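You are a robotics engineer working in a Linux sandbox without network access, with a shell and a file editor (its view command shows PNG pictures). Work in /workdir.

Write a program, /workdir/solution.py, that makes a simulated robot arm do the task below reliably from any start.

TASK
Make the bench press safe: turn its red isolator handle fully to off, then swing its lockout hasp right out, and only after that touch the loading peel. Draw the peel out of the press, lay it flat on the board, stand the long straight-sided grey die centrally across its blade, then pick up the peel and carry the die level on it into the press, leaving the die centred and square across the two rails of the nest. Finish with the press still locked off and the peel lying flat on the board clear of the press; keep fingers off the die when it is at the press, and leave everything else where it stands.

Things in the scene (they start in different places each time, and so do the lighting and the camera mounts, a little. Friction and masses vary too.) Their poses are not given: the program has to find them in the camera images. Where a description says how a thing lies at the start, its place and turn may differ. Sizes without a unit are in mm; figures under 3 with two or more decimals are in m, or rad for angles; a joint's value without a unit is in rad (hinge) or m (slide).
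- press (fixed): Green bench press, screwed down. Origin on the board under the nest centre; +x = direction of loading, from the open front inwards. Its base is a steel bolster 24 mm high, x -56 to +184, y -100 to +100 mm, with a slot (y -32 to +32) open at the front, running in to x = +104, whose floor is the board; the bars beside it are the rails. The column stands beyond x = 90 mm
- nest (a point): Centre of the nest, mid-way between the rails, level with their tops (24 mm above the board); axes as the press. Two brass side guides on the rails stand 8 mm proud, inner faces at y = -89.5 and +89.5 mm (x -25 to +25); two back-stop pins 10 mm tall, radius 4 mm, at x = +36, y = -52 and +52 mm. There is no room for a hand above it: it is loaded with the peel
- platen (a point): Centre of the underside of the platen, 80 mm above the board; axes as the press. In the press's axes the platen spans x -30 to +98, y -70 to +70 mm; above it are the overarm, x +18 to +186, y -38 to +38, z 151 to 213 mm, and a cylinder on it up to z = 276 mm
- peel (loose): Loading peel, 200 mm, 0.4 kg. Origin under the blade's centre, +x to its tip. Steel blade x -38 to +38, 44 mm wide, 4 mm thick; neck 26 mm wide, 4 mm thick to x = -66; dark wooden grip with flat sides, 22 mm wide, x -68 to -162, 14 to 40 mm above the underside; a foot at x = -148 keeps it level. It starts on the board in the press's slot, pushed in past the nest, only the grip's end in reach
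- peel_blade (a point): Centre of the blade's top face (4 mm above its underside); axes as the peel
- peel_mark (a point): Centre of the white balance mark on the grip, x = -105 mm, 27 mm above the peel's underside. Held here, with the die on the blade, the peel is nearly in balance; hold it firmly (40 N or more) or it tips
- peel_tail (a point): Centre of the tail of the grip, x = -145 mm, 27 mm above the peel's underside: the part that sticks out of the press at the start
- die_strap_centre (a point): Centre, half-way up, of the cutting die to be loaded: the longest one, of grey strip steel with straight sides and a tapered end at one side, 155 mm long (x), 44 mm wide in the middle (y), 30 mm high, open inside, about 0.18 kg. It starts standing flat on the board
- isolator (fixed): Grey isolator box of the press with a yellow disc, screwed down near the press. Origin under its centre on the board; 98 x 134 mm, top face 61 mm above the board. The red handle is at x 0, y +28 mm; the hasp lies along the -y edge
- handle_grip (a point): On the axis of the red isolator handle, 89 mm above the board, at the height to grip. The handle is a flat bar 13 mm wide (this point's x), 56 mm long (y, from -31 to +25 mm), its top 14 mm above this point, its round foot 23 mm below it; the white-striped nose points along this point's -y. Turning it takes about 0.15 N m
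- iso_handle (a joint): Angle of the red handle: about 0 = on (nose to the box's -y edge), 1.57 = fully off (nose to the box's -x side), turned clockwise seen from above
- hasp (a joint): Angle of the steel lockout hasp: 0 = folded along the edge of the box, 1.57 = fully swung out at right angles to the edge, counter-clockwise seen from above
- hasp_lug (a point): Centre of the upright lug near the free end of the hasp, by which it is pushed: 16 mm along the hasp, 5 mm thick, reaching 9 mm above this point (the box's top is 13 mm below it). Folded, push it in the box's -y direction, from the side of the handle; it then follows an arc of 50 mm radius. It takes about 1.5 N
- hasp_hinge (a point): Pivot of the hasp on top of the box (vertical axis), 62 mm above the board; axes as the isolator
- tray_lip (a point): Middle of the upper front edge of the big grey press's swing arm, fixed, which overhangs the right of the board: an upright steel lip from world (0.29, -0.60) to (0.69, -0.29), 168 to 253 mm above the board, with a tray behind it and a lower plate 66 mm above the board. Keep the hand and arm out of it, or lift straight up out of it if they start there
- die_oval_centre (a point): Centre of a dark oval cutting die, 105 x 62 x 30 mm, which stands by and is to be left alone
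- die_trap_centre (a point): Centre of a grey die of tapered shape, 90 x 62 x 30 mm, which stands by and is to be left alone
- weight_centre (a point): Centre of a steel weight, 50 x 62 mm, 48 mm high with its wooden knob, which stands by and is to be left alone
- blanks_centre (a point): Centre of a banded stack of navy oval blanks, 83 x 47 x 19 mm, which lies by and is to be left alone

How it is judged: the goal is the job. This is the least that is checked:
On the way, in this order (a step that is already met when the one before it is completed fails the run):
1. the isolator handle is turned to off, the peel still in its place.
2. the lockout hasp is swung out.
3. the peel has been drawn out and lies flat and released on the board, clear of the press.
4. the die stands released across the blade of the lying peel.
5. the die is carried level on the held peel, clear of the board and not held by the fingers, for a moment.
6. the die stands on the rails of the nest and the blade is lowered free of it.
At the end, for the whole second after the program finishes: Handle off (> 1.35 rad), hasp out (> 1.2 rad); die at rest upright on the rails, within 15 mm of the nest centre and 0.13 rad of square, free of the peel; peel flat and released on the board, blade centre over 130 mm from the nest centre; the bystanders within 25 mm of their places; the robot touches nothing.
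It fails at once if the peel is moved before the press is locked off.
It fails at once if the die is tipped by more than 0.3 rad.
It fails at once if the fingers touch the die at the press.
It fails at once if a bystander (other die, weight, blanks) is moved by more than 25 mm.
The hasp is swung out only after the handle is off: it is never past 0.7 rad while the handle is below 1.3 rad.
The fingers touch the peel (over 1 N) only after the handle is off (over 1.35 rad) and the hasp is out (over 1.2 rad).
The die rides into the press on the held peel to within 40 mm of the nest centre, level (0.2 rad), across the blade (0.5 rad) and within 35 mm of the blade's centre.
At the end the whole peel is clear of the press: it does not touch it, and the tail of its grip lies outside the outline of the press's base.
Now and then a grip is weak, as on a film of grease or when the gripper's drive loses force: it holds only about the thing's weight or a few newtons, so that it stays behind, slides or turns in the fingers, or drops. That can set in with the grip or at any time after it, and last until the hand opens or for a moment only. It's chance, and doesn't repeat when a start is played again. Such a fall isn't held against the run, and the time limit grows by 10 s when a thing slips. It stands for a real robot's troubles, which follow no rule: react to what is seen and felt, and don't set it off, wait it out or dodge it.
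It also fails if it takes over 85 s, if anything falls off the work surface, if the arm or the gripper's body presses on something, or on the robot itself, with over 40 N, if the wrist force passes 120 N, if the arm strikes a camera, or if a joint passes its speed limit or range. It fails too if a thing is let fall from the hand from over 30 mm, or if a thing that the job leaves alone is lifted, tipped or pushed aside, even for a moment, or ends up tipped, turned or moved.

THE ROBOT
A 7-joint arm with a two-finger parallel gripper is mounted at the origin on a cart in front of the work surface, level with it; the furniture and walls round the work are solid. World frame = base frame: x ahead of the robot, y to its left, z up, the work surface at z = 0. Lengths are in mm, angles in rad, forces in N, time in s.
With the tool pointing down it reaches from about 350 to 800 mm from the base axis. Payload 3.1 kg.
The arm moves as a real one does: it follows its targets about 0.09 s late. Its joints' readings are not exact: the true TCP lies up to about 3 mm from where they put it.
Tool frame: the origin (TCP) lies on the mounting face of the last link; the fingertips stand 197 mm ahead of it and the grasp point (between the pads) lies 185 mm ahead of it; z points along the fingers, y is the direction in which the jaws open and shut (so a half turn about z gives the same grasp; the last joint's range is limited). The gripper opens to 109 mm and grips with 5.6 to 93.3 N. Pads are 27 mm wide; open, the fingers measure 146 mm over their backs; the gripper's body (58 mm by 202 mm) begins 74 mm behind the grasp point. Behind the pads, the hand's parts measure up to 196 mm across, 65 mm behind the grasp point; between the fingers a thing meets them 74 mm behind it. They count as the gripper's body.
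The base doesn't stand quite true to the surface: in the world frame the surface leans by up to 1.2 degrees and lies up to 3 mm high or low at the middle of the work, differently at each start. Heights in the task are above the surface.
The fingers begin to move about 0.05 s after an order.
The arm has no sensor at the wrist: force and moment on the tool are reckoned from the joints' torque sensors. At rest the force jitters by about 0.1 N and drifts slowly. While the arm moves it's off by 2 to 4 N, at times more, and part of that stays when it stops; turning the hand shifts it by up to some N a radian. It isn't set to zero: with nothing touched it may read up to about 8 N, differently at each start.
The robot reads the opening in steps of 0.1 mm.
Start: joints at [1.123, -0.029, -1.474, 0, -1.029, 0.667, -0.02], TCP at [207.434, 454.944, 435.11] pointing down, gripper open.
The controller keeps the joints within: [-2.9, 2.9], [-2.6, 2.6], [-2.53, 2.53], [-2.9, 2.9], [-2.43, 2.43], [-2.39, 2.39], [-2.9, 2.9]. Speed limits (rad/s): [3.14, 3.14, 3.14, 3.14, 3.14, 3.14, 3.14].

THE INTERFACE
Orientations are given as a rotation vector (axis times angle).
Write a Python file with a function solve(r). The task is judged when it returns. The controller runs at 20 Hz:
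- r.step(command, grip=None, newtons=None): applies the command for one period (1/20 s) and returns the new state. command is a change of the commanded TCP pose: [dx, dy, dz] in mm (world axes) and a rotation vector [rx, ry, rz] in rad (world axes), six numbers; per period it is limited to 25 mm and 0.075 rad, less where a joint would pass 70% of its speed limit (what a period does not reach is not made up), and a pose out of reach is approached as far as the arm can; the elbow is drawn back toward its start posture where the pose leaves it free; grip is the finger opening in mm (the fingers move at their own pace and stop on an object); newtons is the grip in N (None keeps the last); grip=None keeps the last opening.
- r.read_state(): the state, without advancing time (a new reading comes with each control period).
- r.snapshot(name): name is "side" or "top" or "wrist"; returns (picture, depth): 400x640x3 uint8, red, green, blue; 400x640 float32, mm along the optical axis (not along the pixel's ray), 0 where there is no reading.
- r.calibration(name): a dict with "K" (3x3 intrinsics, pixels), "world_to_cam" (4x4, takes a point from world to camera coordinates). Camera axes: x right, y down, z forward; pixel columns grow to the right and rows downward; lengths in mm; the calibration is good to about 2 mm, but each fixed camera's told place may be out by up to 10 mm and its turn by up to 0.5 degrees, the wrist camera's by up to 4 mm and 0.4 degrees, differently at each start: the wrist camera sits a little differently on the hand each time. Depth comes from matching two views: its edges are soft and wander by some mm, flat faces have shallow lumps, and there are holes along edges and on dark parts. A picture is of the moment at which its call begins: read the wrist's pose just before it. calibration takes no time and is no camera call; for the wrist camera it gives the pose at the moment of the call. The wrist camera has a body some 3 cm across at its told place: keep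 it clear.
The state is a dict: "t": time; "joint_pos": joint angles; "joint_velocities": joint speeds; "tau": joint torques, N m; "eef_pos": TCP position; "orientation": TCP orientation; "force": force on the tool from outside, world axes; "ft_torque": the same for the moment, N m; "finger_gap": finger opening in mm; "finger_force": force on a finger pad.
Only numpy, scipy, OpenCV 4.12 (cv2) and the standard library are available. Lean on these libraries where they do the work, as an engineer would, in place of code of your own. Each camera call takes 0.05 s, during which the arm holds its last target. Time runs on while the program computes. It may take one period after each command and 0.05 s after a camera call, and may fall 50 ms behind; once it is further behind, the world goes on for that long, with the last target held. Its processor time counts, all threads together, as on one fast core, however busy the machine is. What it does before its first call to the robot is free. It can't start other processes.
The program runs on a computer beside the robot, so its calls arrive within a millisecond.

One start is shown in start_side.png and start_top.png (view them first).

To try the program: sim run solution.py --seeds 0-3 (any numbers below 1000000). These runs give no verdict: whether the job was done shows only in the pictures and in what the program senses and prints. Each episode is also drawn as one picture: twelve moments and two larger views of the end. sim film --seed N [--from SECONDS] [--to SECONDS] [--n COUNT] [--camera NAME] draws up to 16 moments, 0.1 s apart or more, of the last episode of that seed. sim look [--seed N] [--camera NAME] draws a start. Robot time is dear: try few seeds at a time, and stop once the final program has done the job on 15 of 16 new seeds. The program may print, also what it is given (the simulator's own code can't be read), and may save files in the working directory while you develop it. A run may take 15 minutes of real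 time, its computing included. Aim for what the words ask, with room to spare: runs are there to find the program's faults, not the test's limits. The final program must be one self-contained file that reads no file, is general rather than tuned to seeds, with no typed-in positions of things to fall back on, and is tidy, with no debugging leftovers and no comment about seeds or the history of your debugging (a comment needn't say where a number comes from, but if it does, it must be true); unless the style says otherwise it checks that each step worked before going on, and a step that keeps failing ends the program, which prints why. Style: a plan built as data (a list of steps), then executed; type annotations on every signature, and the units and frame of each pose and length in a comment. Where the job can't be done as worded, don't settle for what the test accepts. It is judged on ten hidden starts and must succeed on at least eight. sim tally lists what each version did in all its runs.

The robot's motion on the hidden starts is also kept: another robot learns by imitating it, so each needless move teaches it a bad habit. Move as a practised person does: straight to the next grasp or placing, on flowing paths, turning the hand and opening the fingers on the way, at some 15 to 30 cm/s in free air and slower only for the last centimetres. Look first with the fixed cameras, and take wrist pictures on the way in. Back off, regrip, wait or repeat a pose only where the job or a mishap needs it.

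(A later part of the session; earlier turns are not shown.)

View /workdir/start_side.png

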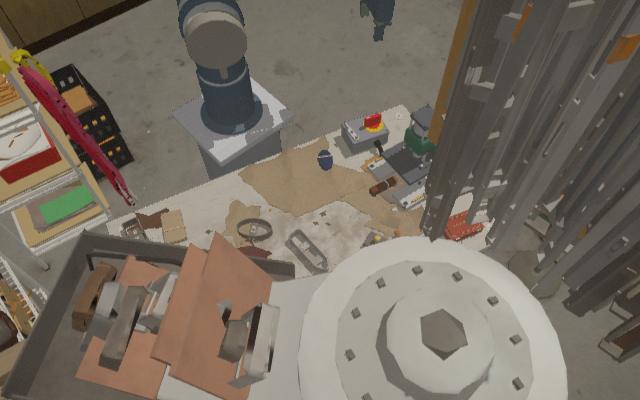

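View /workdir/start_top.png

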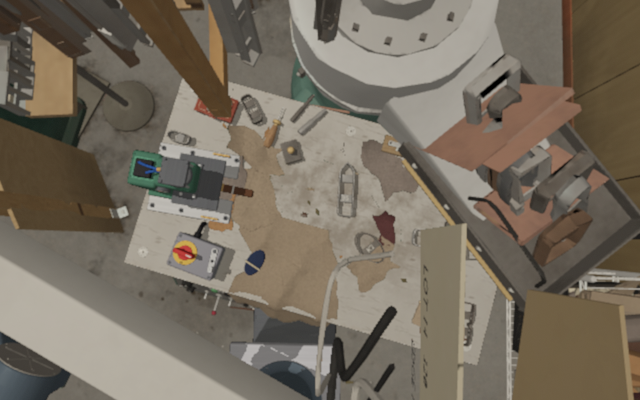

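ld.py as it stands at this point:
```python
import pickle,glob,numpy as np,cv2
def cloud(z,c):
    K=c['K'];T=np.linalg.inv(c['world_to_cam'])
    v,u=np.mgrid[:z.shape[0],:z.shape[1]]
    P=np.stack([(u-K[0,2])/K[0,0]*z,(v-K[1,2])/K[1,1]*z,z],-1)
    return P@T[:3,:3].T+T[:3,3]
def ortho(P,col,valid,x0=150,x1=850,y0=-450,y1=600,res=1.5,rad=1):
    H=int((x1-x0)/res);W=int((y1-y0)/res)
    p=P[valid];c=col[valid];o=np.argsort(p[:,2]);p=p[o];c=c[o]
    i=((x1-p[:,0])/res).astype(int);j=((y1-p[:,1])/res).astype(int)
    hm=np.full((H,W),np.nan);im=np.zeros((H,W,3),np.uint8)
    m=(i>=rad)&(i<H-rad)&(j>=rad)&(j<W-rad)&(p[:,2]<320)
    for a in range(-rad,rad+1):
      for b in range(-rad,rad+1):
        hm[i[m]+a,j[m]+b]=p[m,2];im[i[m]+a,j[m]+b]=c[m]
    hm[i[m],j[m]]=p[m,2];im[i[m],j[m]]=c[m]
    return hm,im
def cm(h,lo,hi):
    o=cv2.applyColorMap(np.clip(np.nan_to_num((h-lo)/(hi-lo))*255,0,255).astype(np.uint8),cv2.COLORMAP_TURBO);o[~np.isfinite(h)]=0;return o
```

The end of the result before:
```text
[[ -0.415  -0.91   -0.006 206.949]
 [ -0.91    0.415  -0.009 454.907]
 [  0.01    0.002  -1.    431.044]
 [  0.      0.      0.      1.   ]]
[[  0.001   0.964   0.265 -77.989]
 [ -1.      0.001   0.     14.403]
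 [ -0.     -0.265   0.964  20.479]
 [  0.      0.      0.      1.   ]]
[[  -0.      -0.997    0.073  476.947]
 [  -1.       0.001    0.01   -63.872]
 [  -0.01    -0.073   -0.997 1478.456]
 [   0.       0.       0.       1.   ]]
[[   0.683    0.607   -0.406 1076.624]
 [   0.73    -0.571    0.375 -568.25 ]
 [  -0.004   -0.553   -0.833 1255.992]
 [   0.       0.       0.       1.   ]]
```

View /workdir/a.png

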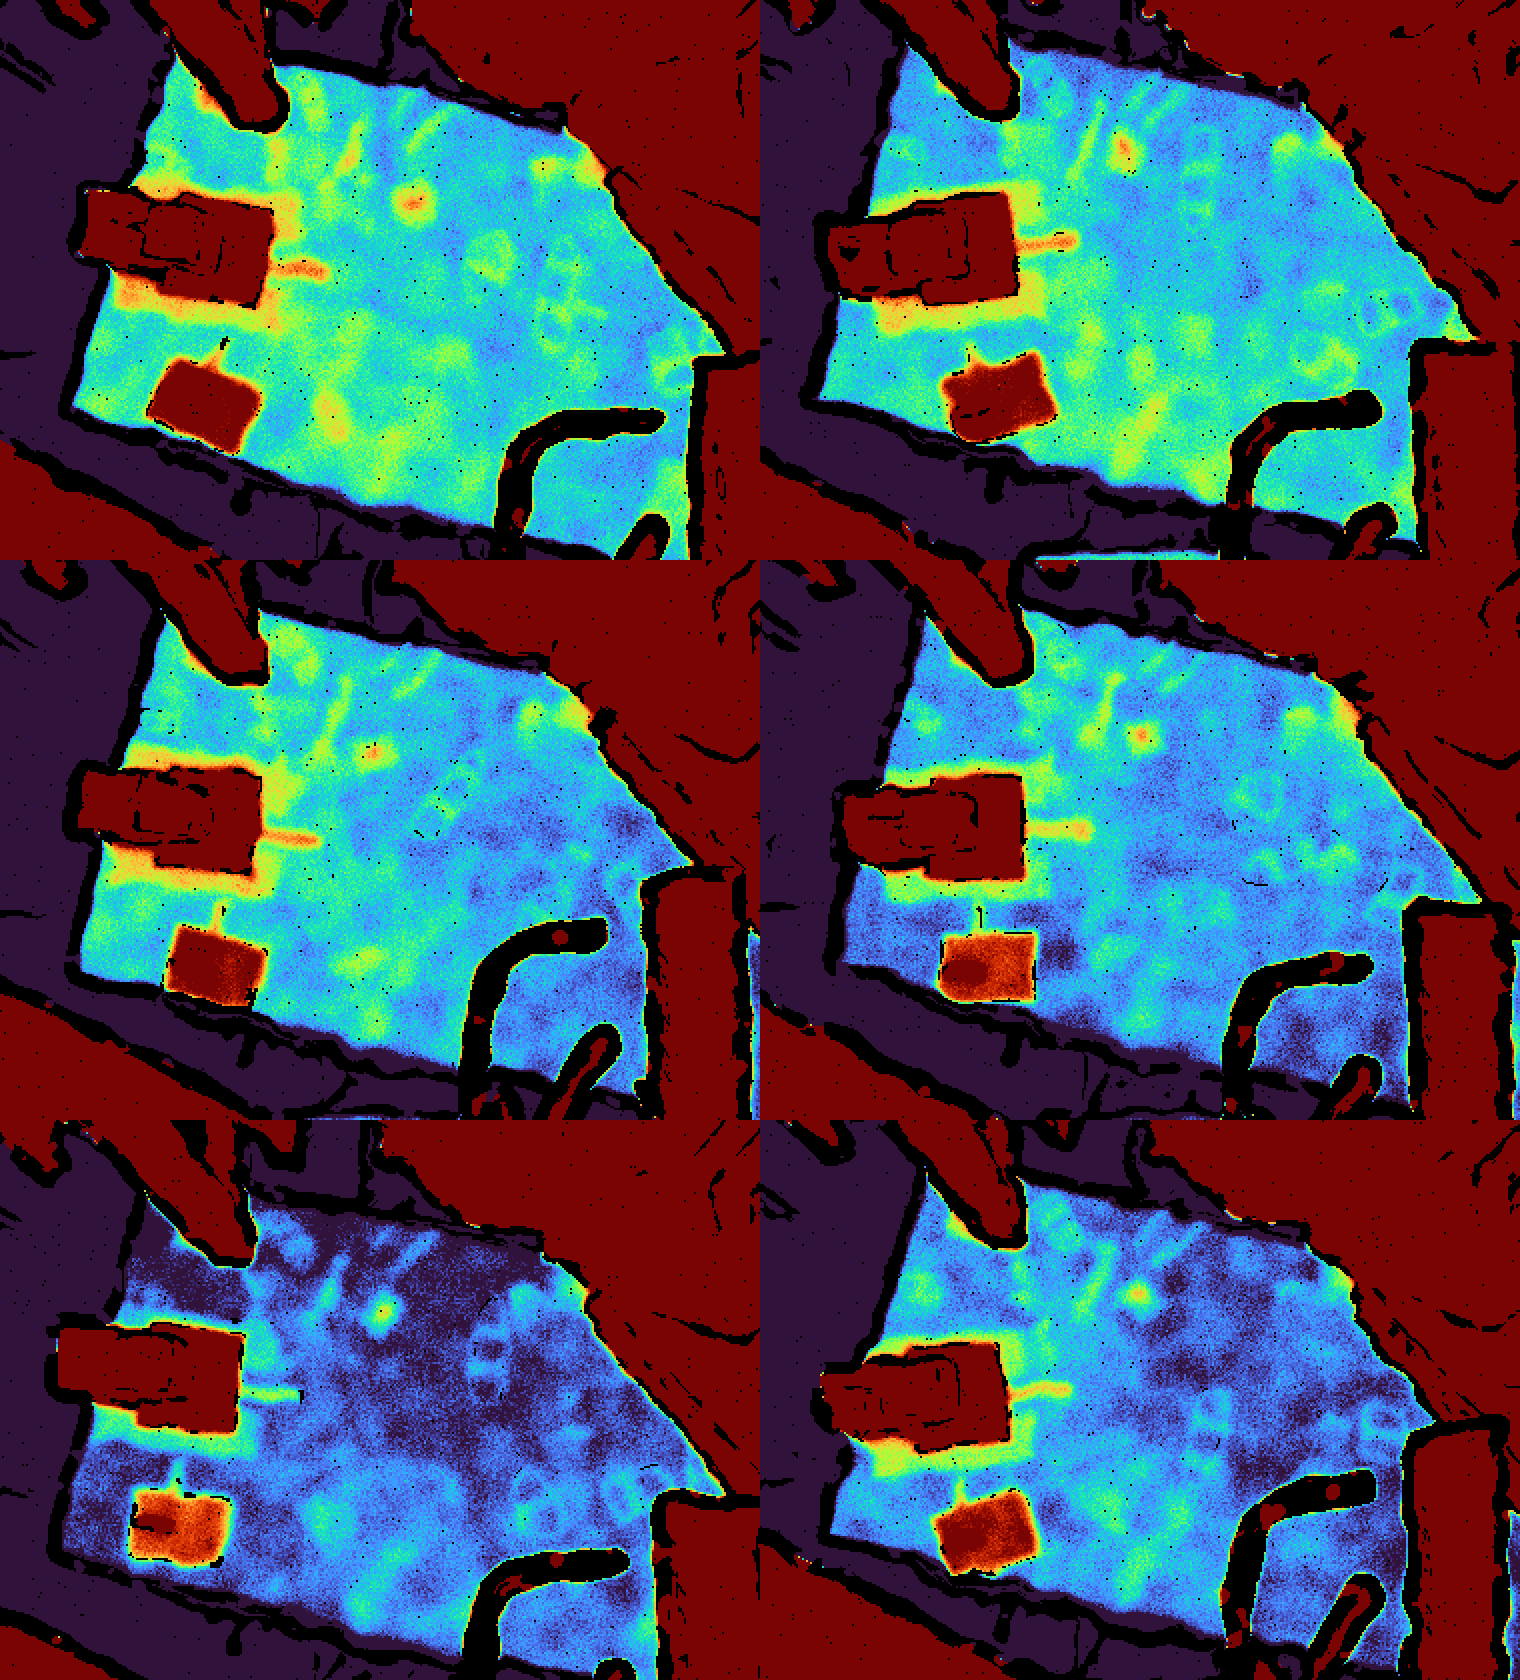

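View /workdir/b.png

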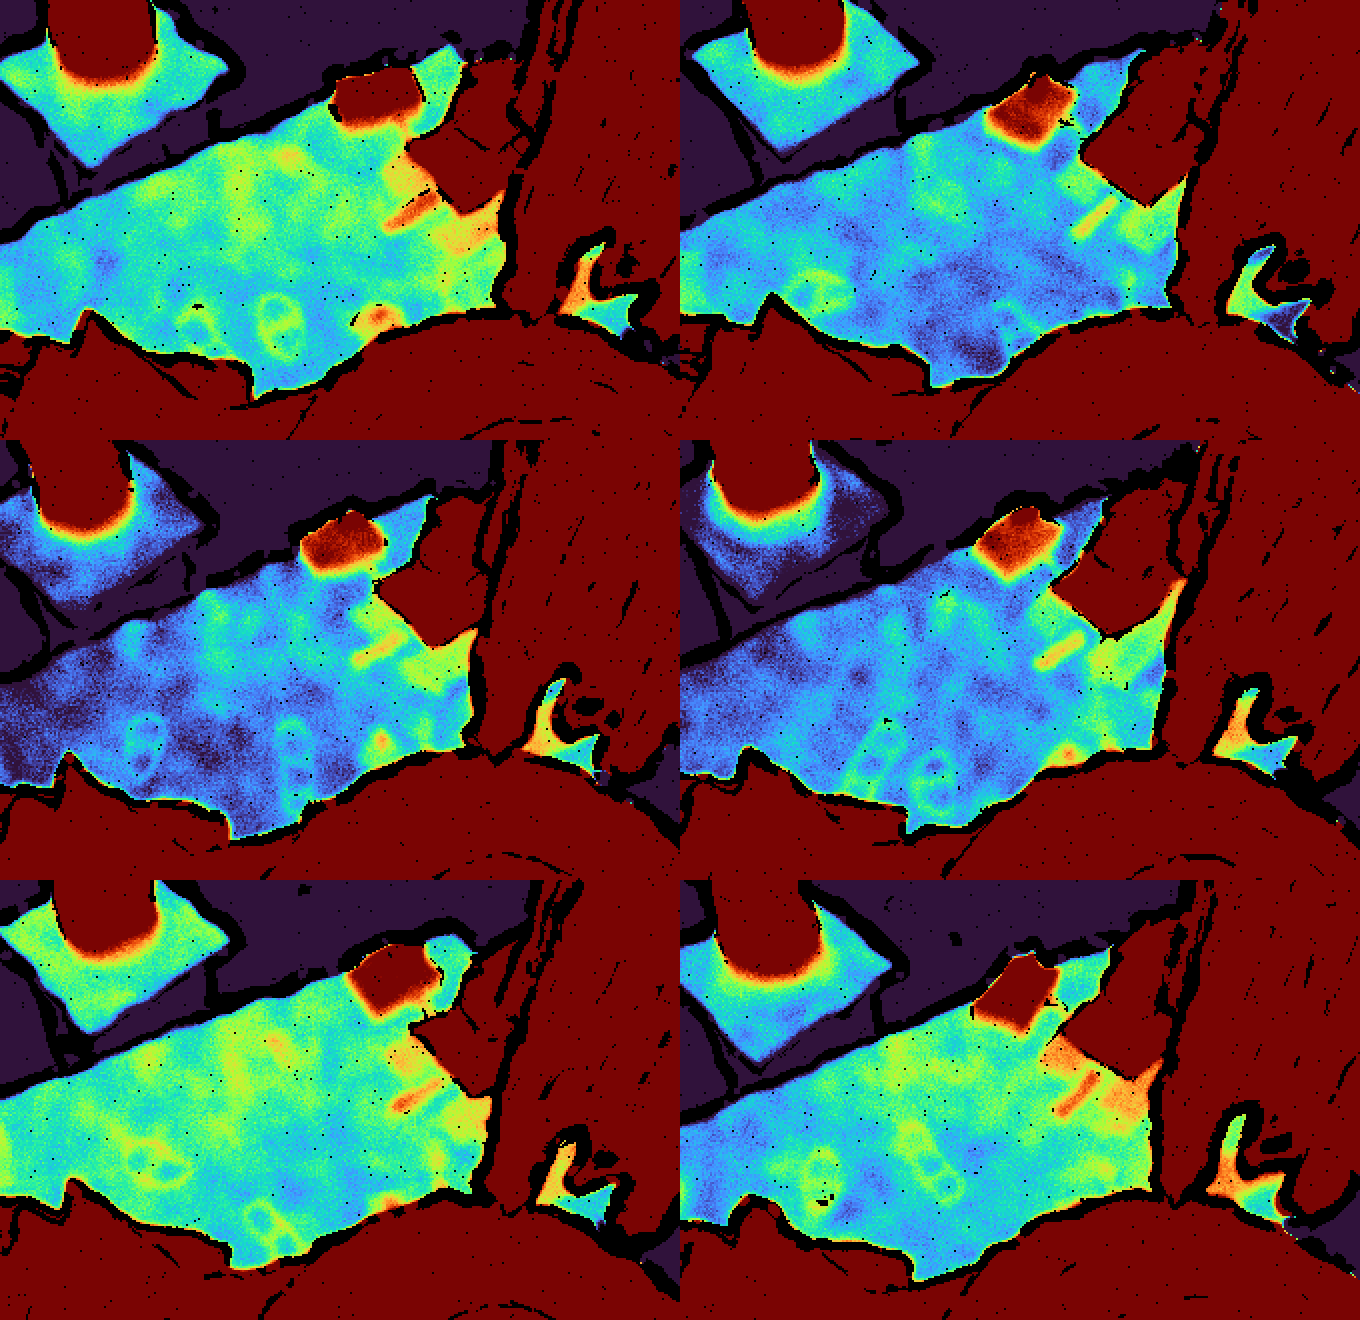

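```bash
cd /workdir; cat >> ld.py <<'E'
def rect(img,c,z,x0,x1,y0,y1,res):
    X,Y=np.meshgrid(np.arange(x1,x0,-res),np.arange(y1,y0,-res),indexing='ij')
    P=np.stack([X,Y,np.full_like(X,z)],-1)@c['world_to_cam'][:3,:3].T+c['world_to_cam'][:3,3]
    uv=P@c['K'].T;uv=(uv[...,:2]/uv[...,2:]).astype(np.float32)
    return cv2.remap(img,uv[...,0],uv[...,1],cv2.INTER_CUBIC)
E
python3 - <<'E'
from ld import *
d=pickle.load(open(f'data/start2.pkl','rb'))
p,z,c=d['top']
im=rect(p[...,::-1].copy(),c,15.,100.,900.,-600.,600.,1.)
for x in range(100,900,100): cv2.line(im,(0,900-x),(1200,900-x),(255,255,0),1);cv2.putText(im,str(x),(0,900-x),0,.5,(0,0,255))
for y in range(-600,600,100): cv2.line(im,(600-y,0),(600-y,800),(255,255,0),1);cv2.putText(im,str(y),(600-y,15),0,.5,(0,0,255))
o=np.full((800,1200),np.nan)
for n in('top','side'):
    p,z,c=d[n];P=cloud(z,c)[z>0];P=P[P[:,2]<1000];P=P[np.argsort(P[:,2])]
    for a in range(3):
      for b in range(3):
        i=(900-P[:,0]+a).astype(int);j=(600-P[:,1]+b).astype(int);m=(i>=0)&(i<800)&(j>=0)&(j<1200)
        o[i[m],j[m]]=np.fmax(o[i[m],j[m]],P[m,2])
cv2.imwrite('a.png',np.vstack([im,cm(o,-50,1000)]))
from scipy.spatial.transform import Rotation as R
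np.set_printoptions(precision=4,suppress=True)
for k in range(6):
    d=pickle.load(open(f'data/start{k}.pkl','rb'))
    s=d['state'];T=np.eye(4);T[:3,:3]=R.from_rotvec(s['orientation']).as_matrix();T[:3,3]=s['eef_pos']
    M=np.linalg.inv(T)@np.linalg.inv(d['wrist'][2]['world_to_cam']);print(M[:3,3],R.from_matrix(M[:3,:3]).as_rotvec())
E
cat > ex1.py <<'E'
import numpy as np, pickle, time
from scipy.spatial.transform import Rotation as R
def rot(h): return R.from_matrix(np.array([[-np.cos(h),-np.sin(h),0],[-np.sin(h),np.cos(h),0],[0,0,-1.]]).T)
def solve(r):
    s=r.read_state(); log=[]; pics=[]
    cur={'p':s['eef_pos'].copy(),'R':R.from_rotvec(s['orientation'])}
    def snap(n):
        c=r.calibration(n);st=r.read_state();pics.append((n,*r.snapshot(n),c,st))
    def go(p,h,T,grip=None,hold=10):
        p=np.array(p,float)+[0,0,185];p0=cur['p'].copy();R0=cur['R'];dr=(rot(h)*R0.inv()).as_rotvec();n=int(T*20)
        for i in range(1,n+hold+1):
            u=min(i/n,1);u=u**3*(10-15*u+6*u*u)
            pn=p0+(p-p0)*u;Rn=R.from_rotvec(dr*u)*R0
            s=r.step(np.r_[pn-cur['p'],(Rn*cur['R'].inv()).as_rotvec()],grip)
            cur['p']=pn;cur['R']=Rn;log.append((pn,Rn.as_rotvec(),s))
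        print(p.round(1),(s['eef_pos']-p).round(2),(R.from_rotvec(s['orientation'])*Rn.inv()).as_rotvec().round(4),s['joint_pos'].round(2),s['force'].round(1),s['finger_gap'])
        snap('wrist')
    snap('top');snap('side');snap('wrist')
    go(cur['p']-[0,0,185],1.143,.5)
    go([290,270,190],1.57,1.5,50)
    go([290,270,130],1.57,1.,50)
    go([290,230,130],0,2,25)
    go([290,160,120],1.57,2,0)
    go([490,90,150],1.57,1.5,50)
    snap('top');snap('side')
    go([490,110,80],1.57,1.,50)
    go([490,-50,150],1.57,1.5,70)
    go([490,-50,90],0,2,70)
    go([450,-170,120],0,1.5,109)
    snap('top');snap('side')
    pickle.dump((log,pics),open('data/ex1.pkl','wb'))
E
time sim run ex1.py --seeds 2; ls pics
```

View /workdir/a.png

```text
[-77.9894  14.4032  20.4788] [-0.2108  0.2108 -1.5599]
[-77.8489  14.4171  20.8719] [-0.2115  0.2114 -1.5598]
[-77.8531  14.4096  20.8784] [-0.2115  0.2114 -1.5598]
[-77.9932  14.3951  20.4731] [-0.2108  0.2108 -1.5599]
[-77.9907  14.401   20.4754] [-0.2108  0.2108 -1.5599]
[-77.9942  14.4031  20.4799] [-0.2108  0.2108 -1.5599]
seed 2: ran (21.65 s)
  peaks (forces smoothed over 0.04 s; joint_speed as a share of its limit): {'wrist_N': 1.28, 'joint_speed': 0.53}
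  printed:
    [205.8 452.5 425.2] [1.52 2.26 9.45] [ 0.018  -0.0101 -0.0002] [ 1.12 -0.04 -1.49 -0.   -1.03  0.65 -0.02] [ 0.7 -1.5 -4.3] 109.38300000000001
    [290. 270. 375.] [ 1.64  2.58 10.1 ] [ 0.0219 -0.0023  0.0001] [ 0.72 -0.33 -1.83  0.02 -1.14  0.49 -0.85] [ 1.1 -1.1 -4.9] 49.995
    [290. 270. 315.] [ 1.69  2.57 10.01] [ 0.0218 -0.0022 -0.    ] [ 0.72 -0.3  -1.93  0.02 -1.09  0.4  -0.86] [ 1.7  0.5 -2. ] 49.995
    [290. 230. 315.] [1.62 2.47 9.93] [-0.0016 -0.0216 -0.0002] [ 0.66 -0.38 -1.99 -0.01 -1.14  0.38  0.66] [-1.8 -1.9 -4.1] 25.048000000000002
    [290. 160. 305.] [ 1.6   2.4  10.02] [ 0.0217 -0.0024 -0.0001] [ 0.46 -0.5  -2.1   0.02 -1.2   0.34 -1.11] [-0.9 -1.  -4. ] 0.505
    [490.  90. 335.] [1.39 2.34 9.73] [ 0.0215 -0.001  -0.0003] [ 0.15  0.01 -1.63  0.02 -0.97  0.54 -1.42] [ 0.6 -1.2 -4.3] 49.995
    [490. 110. 265.] [ 1.84  2.45 10.08] [ 0.0216 -0.0025 -0.0002] [ 0.19  0.08 -1.7   0.02 -0.9   0.45 -1.38] [-1.3 -1.3 -4. ] 49.995
    [490. -50. 335.] [1.6  2.78 9.9 ] [ 0.0215 -0.0017  0.0006] [-0.13 -0.01 -1.64  0.02 -0.98  0.53 -1.7 ] [-1.3  1.4 -3.1] 69.993
    [490. -50. 275.] [1.59 2.47 9.83] [-0.0017 -0.0212 -0.0002] [-0.12  0.03 -1.73  0.   -0.92  0.44 -0.12] [-1.8 -2.6 -4.2] 69.993
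    [ 450. -170.  305.] [1.7  2.72 9.9 ] [-0.0016 -0.0215  0.0004] [-0.38 -0.03 -1.73  0.01 -0.97  0.46 -0.38] [-3.2 -2.2 -5.7] 108.97900000000001
seed 2 drawn, picture: /workdir/pics/film_7_2.png
1 run
film_7_2.png

real	0m51.073s
user	0m0.030s
sys	0m0.000s
```

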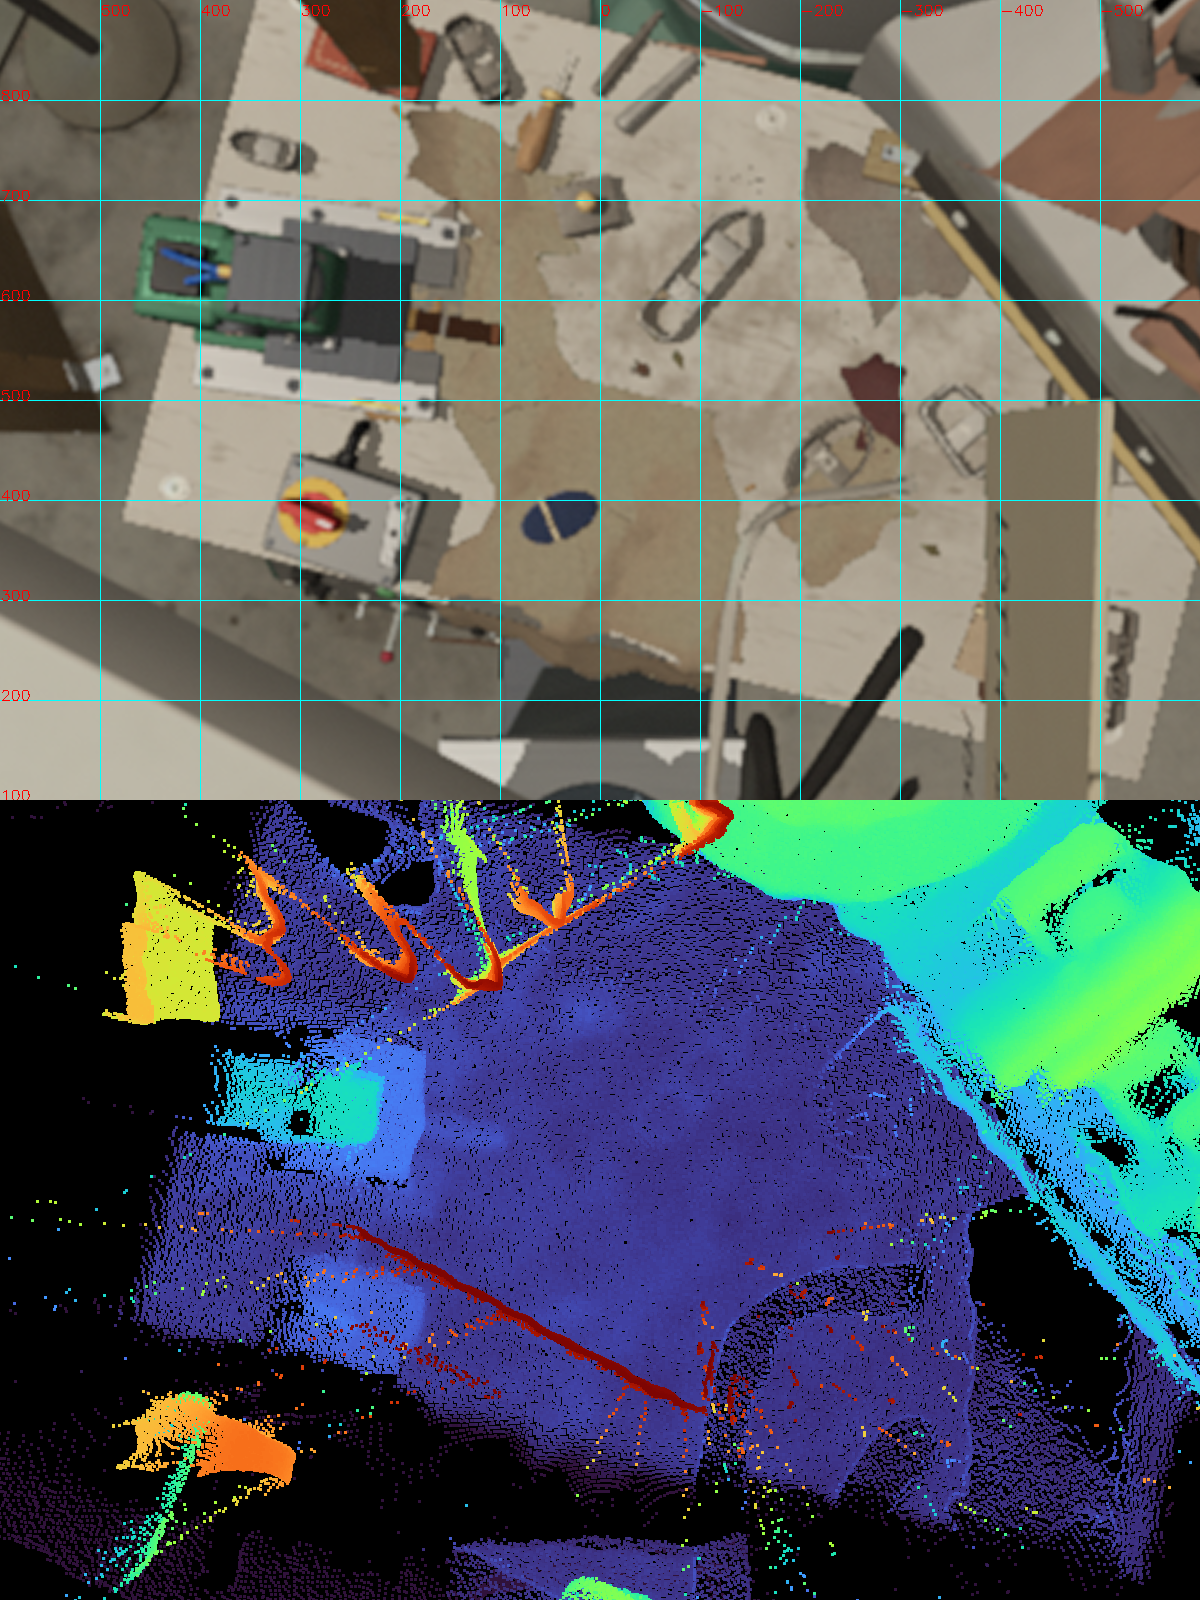

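```bash
cd /workdir; python3 - <<'E'
from ld import *
log,pics=pickle.load(open('data/ex1.pkl','rb'))
l=[]
for n,p,z,c,s in pics:
    if n=='wrist':
        h=cloud(z,c)[...,2];h[z==0]=np.nan
        l.append(np.hstack([p[...,::-1],cm(h,-10,110)])[:310])
cv2.imwrite('a.png',np.vstack(l[2:6]));cv2.imwrite('b.png',np.vstack(l[6:]))
for i in list(range(0,14))+list(range(20,55,2)):
    p,o,s=log[i];print(round(s['t'],2),p.round(1),s['eef_pos'].round(1),s['force'].round(1),round(s['finger_gap'],1))
E
```

View /workdir/a.png

View /workdir/b.png

View /workdir/pics/film_7_2.png

```text
0.2 [205.8 452.5 425.2] [205.8 452.5 425.1] [-0.6 -2.2 -5.1] 109.4
0.25 [205.8 452.5 425.2] [205.8 452.5 425.2] [ 0.2 -2.6 -4.9] 109.4
0.3 [205.8 452.5 425.2] [205.8 452.4 425. ] [-0.5 -1.8 -5.6] 109.4
0.35 [205.8 452.5 425.2] [205.7 452.4 425.1] [-0.2 -2.3 -6.2] 109.4
0.4 [205.8 452.5 425.2] [205.9 452.7 426.5] [-0.4 -1.9 -4.3] 109.4
0.45 [205.8 452.5 425.2] [206.4 453.5 428.8] [-0.6 -0.1 -4.1] 109.4
0.5 [205.8 452.5 425.2] [206.9 454.1 431.2] [-0.8 -1.8 -3.7] 109.4
0.55 [205.8 452.5 425.2] [207.3 454.4 433. ] [-0.6 -1.8 -3.3] 109.4
0.6 [205.8 452.5 425.2] [207.4 454.5 434.1] [ 0.6 -0.9 -4.6] 109.4
0.65 [205.8 452.5 425.2] [207.4 454.4 434.5] [ 1.9 -0.  -5. ] 109.4
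0.7 [205.8 452.5 425.2] [207.3 454.4 434.6] [ 1.7  0.4 -5.5] 109.4
0.75 [205.8 452.5 425.2] [207.3 454.5 434.6] [ 1.7 -0.6 -5.3] 109.4
0.8 [205.8 452.5 425.2] [207.4 454.6 434.6] [ 1.4 -0.5 -5.2] 109.4
0.85 [205.8 452.5 425.2] [207.3 454.6 434.6] [ 1.1 -0.7 -5.2] 109.4
1.25 [205.9 452.4 425.2] [207.3 454.8 434.6] [ 0.7 -1.1 -4.2] 109.4
1.35 [206.5 450.9 424.8] [207.4 454.8 434.7] [ 0.7 -1.1 -4.3] 96.9
1.45 [208.8 446.  423.4] [208. 454. 435.] [ 0.8 -0.9 -4.4] 77.7
1.55 [213.1 436.7 420.9] [210.7 448.1 433.4] [-0.8 -1.4 -4.4] 57.8
1.65 [219.5 422.7 417. ] [215.6 437.6 430.3] [-0.9 -0.8 -4.1] 50.9
1.75 [227.8 404.8 412.1] [222.4 423.1 426.7] [-0.6 -2.7 -5.7] 50.1
1.85 [237.5 383.8 406.3] [231.  404.6 421.9] [-0.9 -0.3 -5.2] 50.0
1.95 [247.9 361.3 400.1] [240.9 383.2 416.3] [-0.5  0.4 -6.3] 50.0
2.05 [258.3 338.7 393.9] [251.4 360.5 410.4] [-0.6 -2.8 -5. ] 50.0
2.15 [268.  317.7 388.1] [261.8 337.9 404.4] [-0.6 -0.9 -3.6] 50.0
2.25 [276.3 299.8 383.2] [271.4 317.1 398.9] [-2.  -0.1 -4.1] 50.0
2.35 [282.7 285.8 379.4] [279.5 299.5 394.2] [ 0.6 -1.5 -4.9] 50.0
2.45 [287.  276.5 376.8] [285.7 286.1 390.5] [ 0.1 -0.3 -6.2] 50.0
2.55 [289.3 271.6 375.4] [289.8 277.3 388.1] [-0.7 -0.2 -6. ] 50.0
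2.65 [290.  270.1 375. ] [291.7 273.1 386.8] [ 1.2 -1.8 -4.3] 50.0
2.75 [290. 270. 375.] [291.9 272.4 386. ] [ 1.8 -0.6 -2.9] 50.0
2.85 [290. 270. 375.] [291.8 272.6 386.2] [ 0.8 -0.6 -3.4] 50.0
2.95 [290. 270. 375.] [291.6 272.5 385.5] [ 0.5 -0.3 -5.5] 50.0
```

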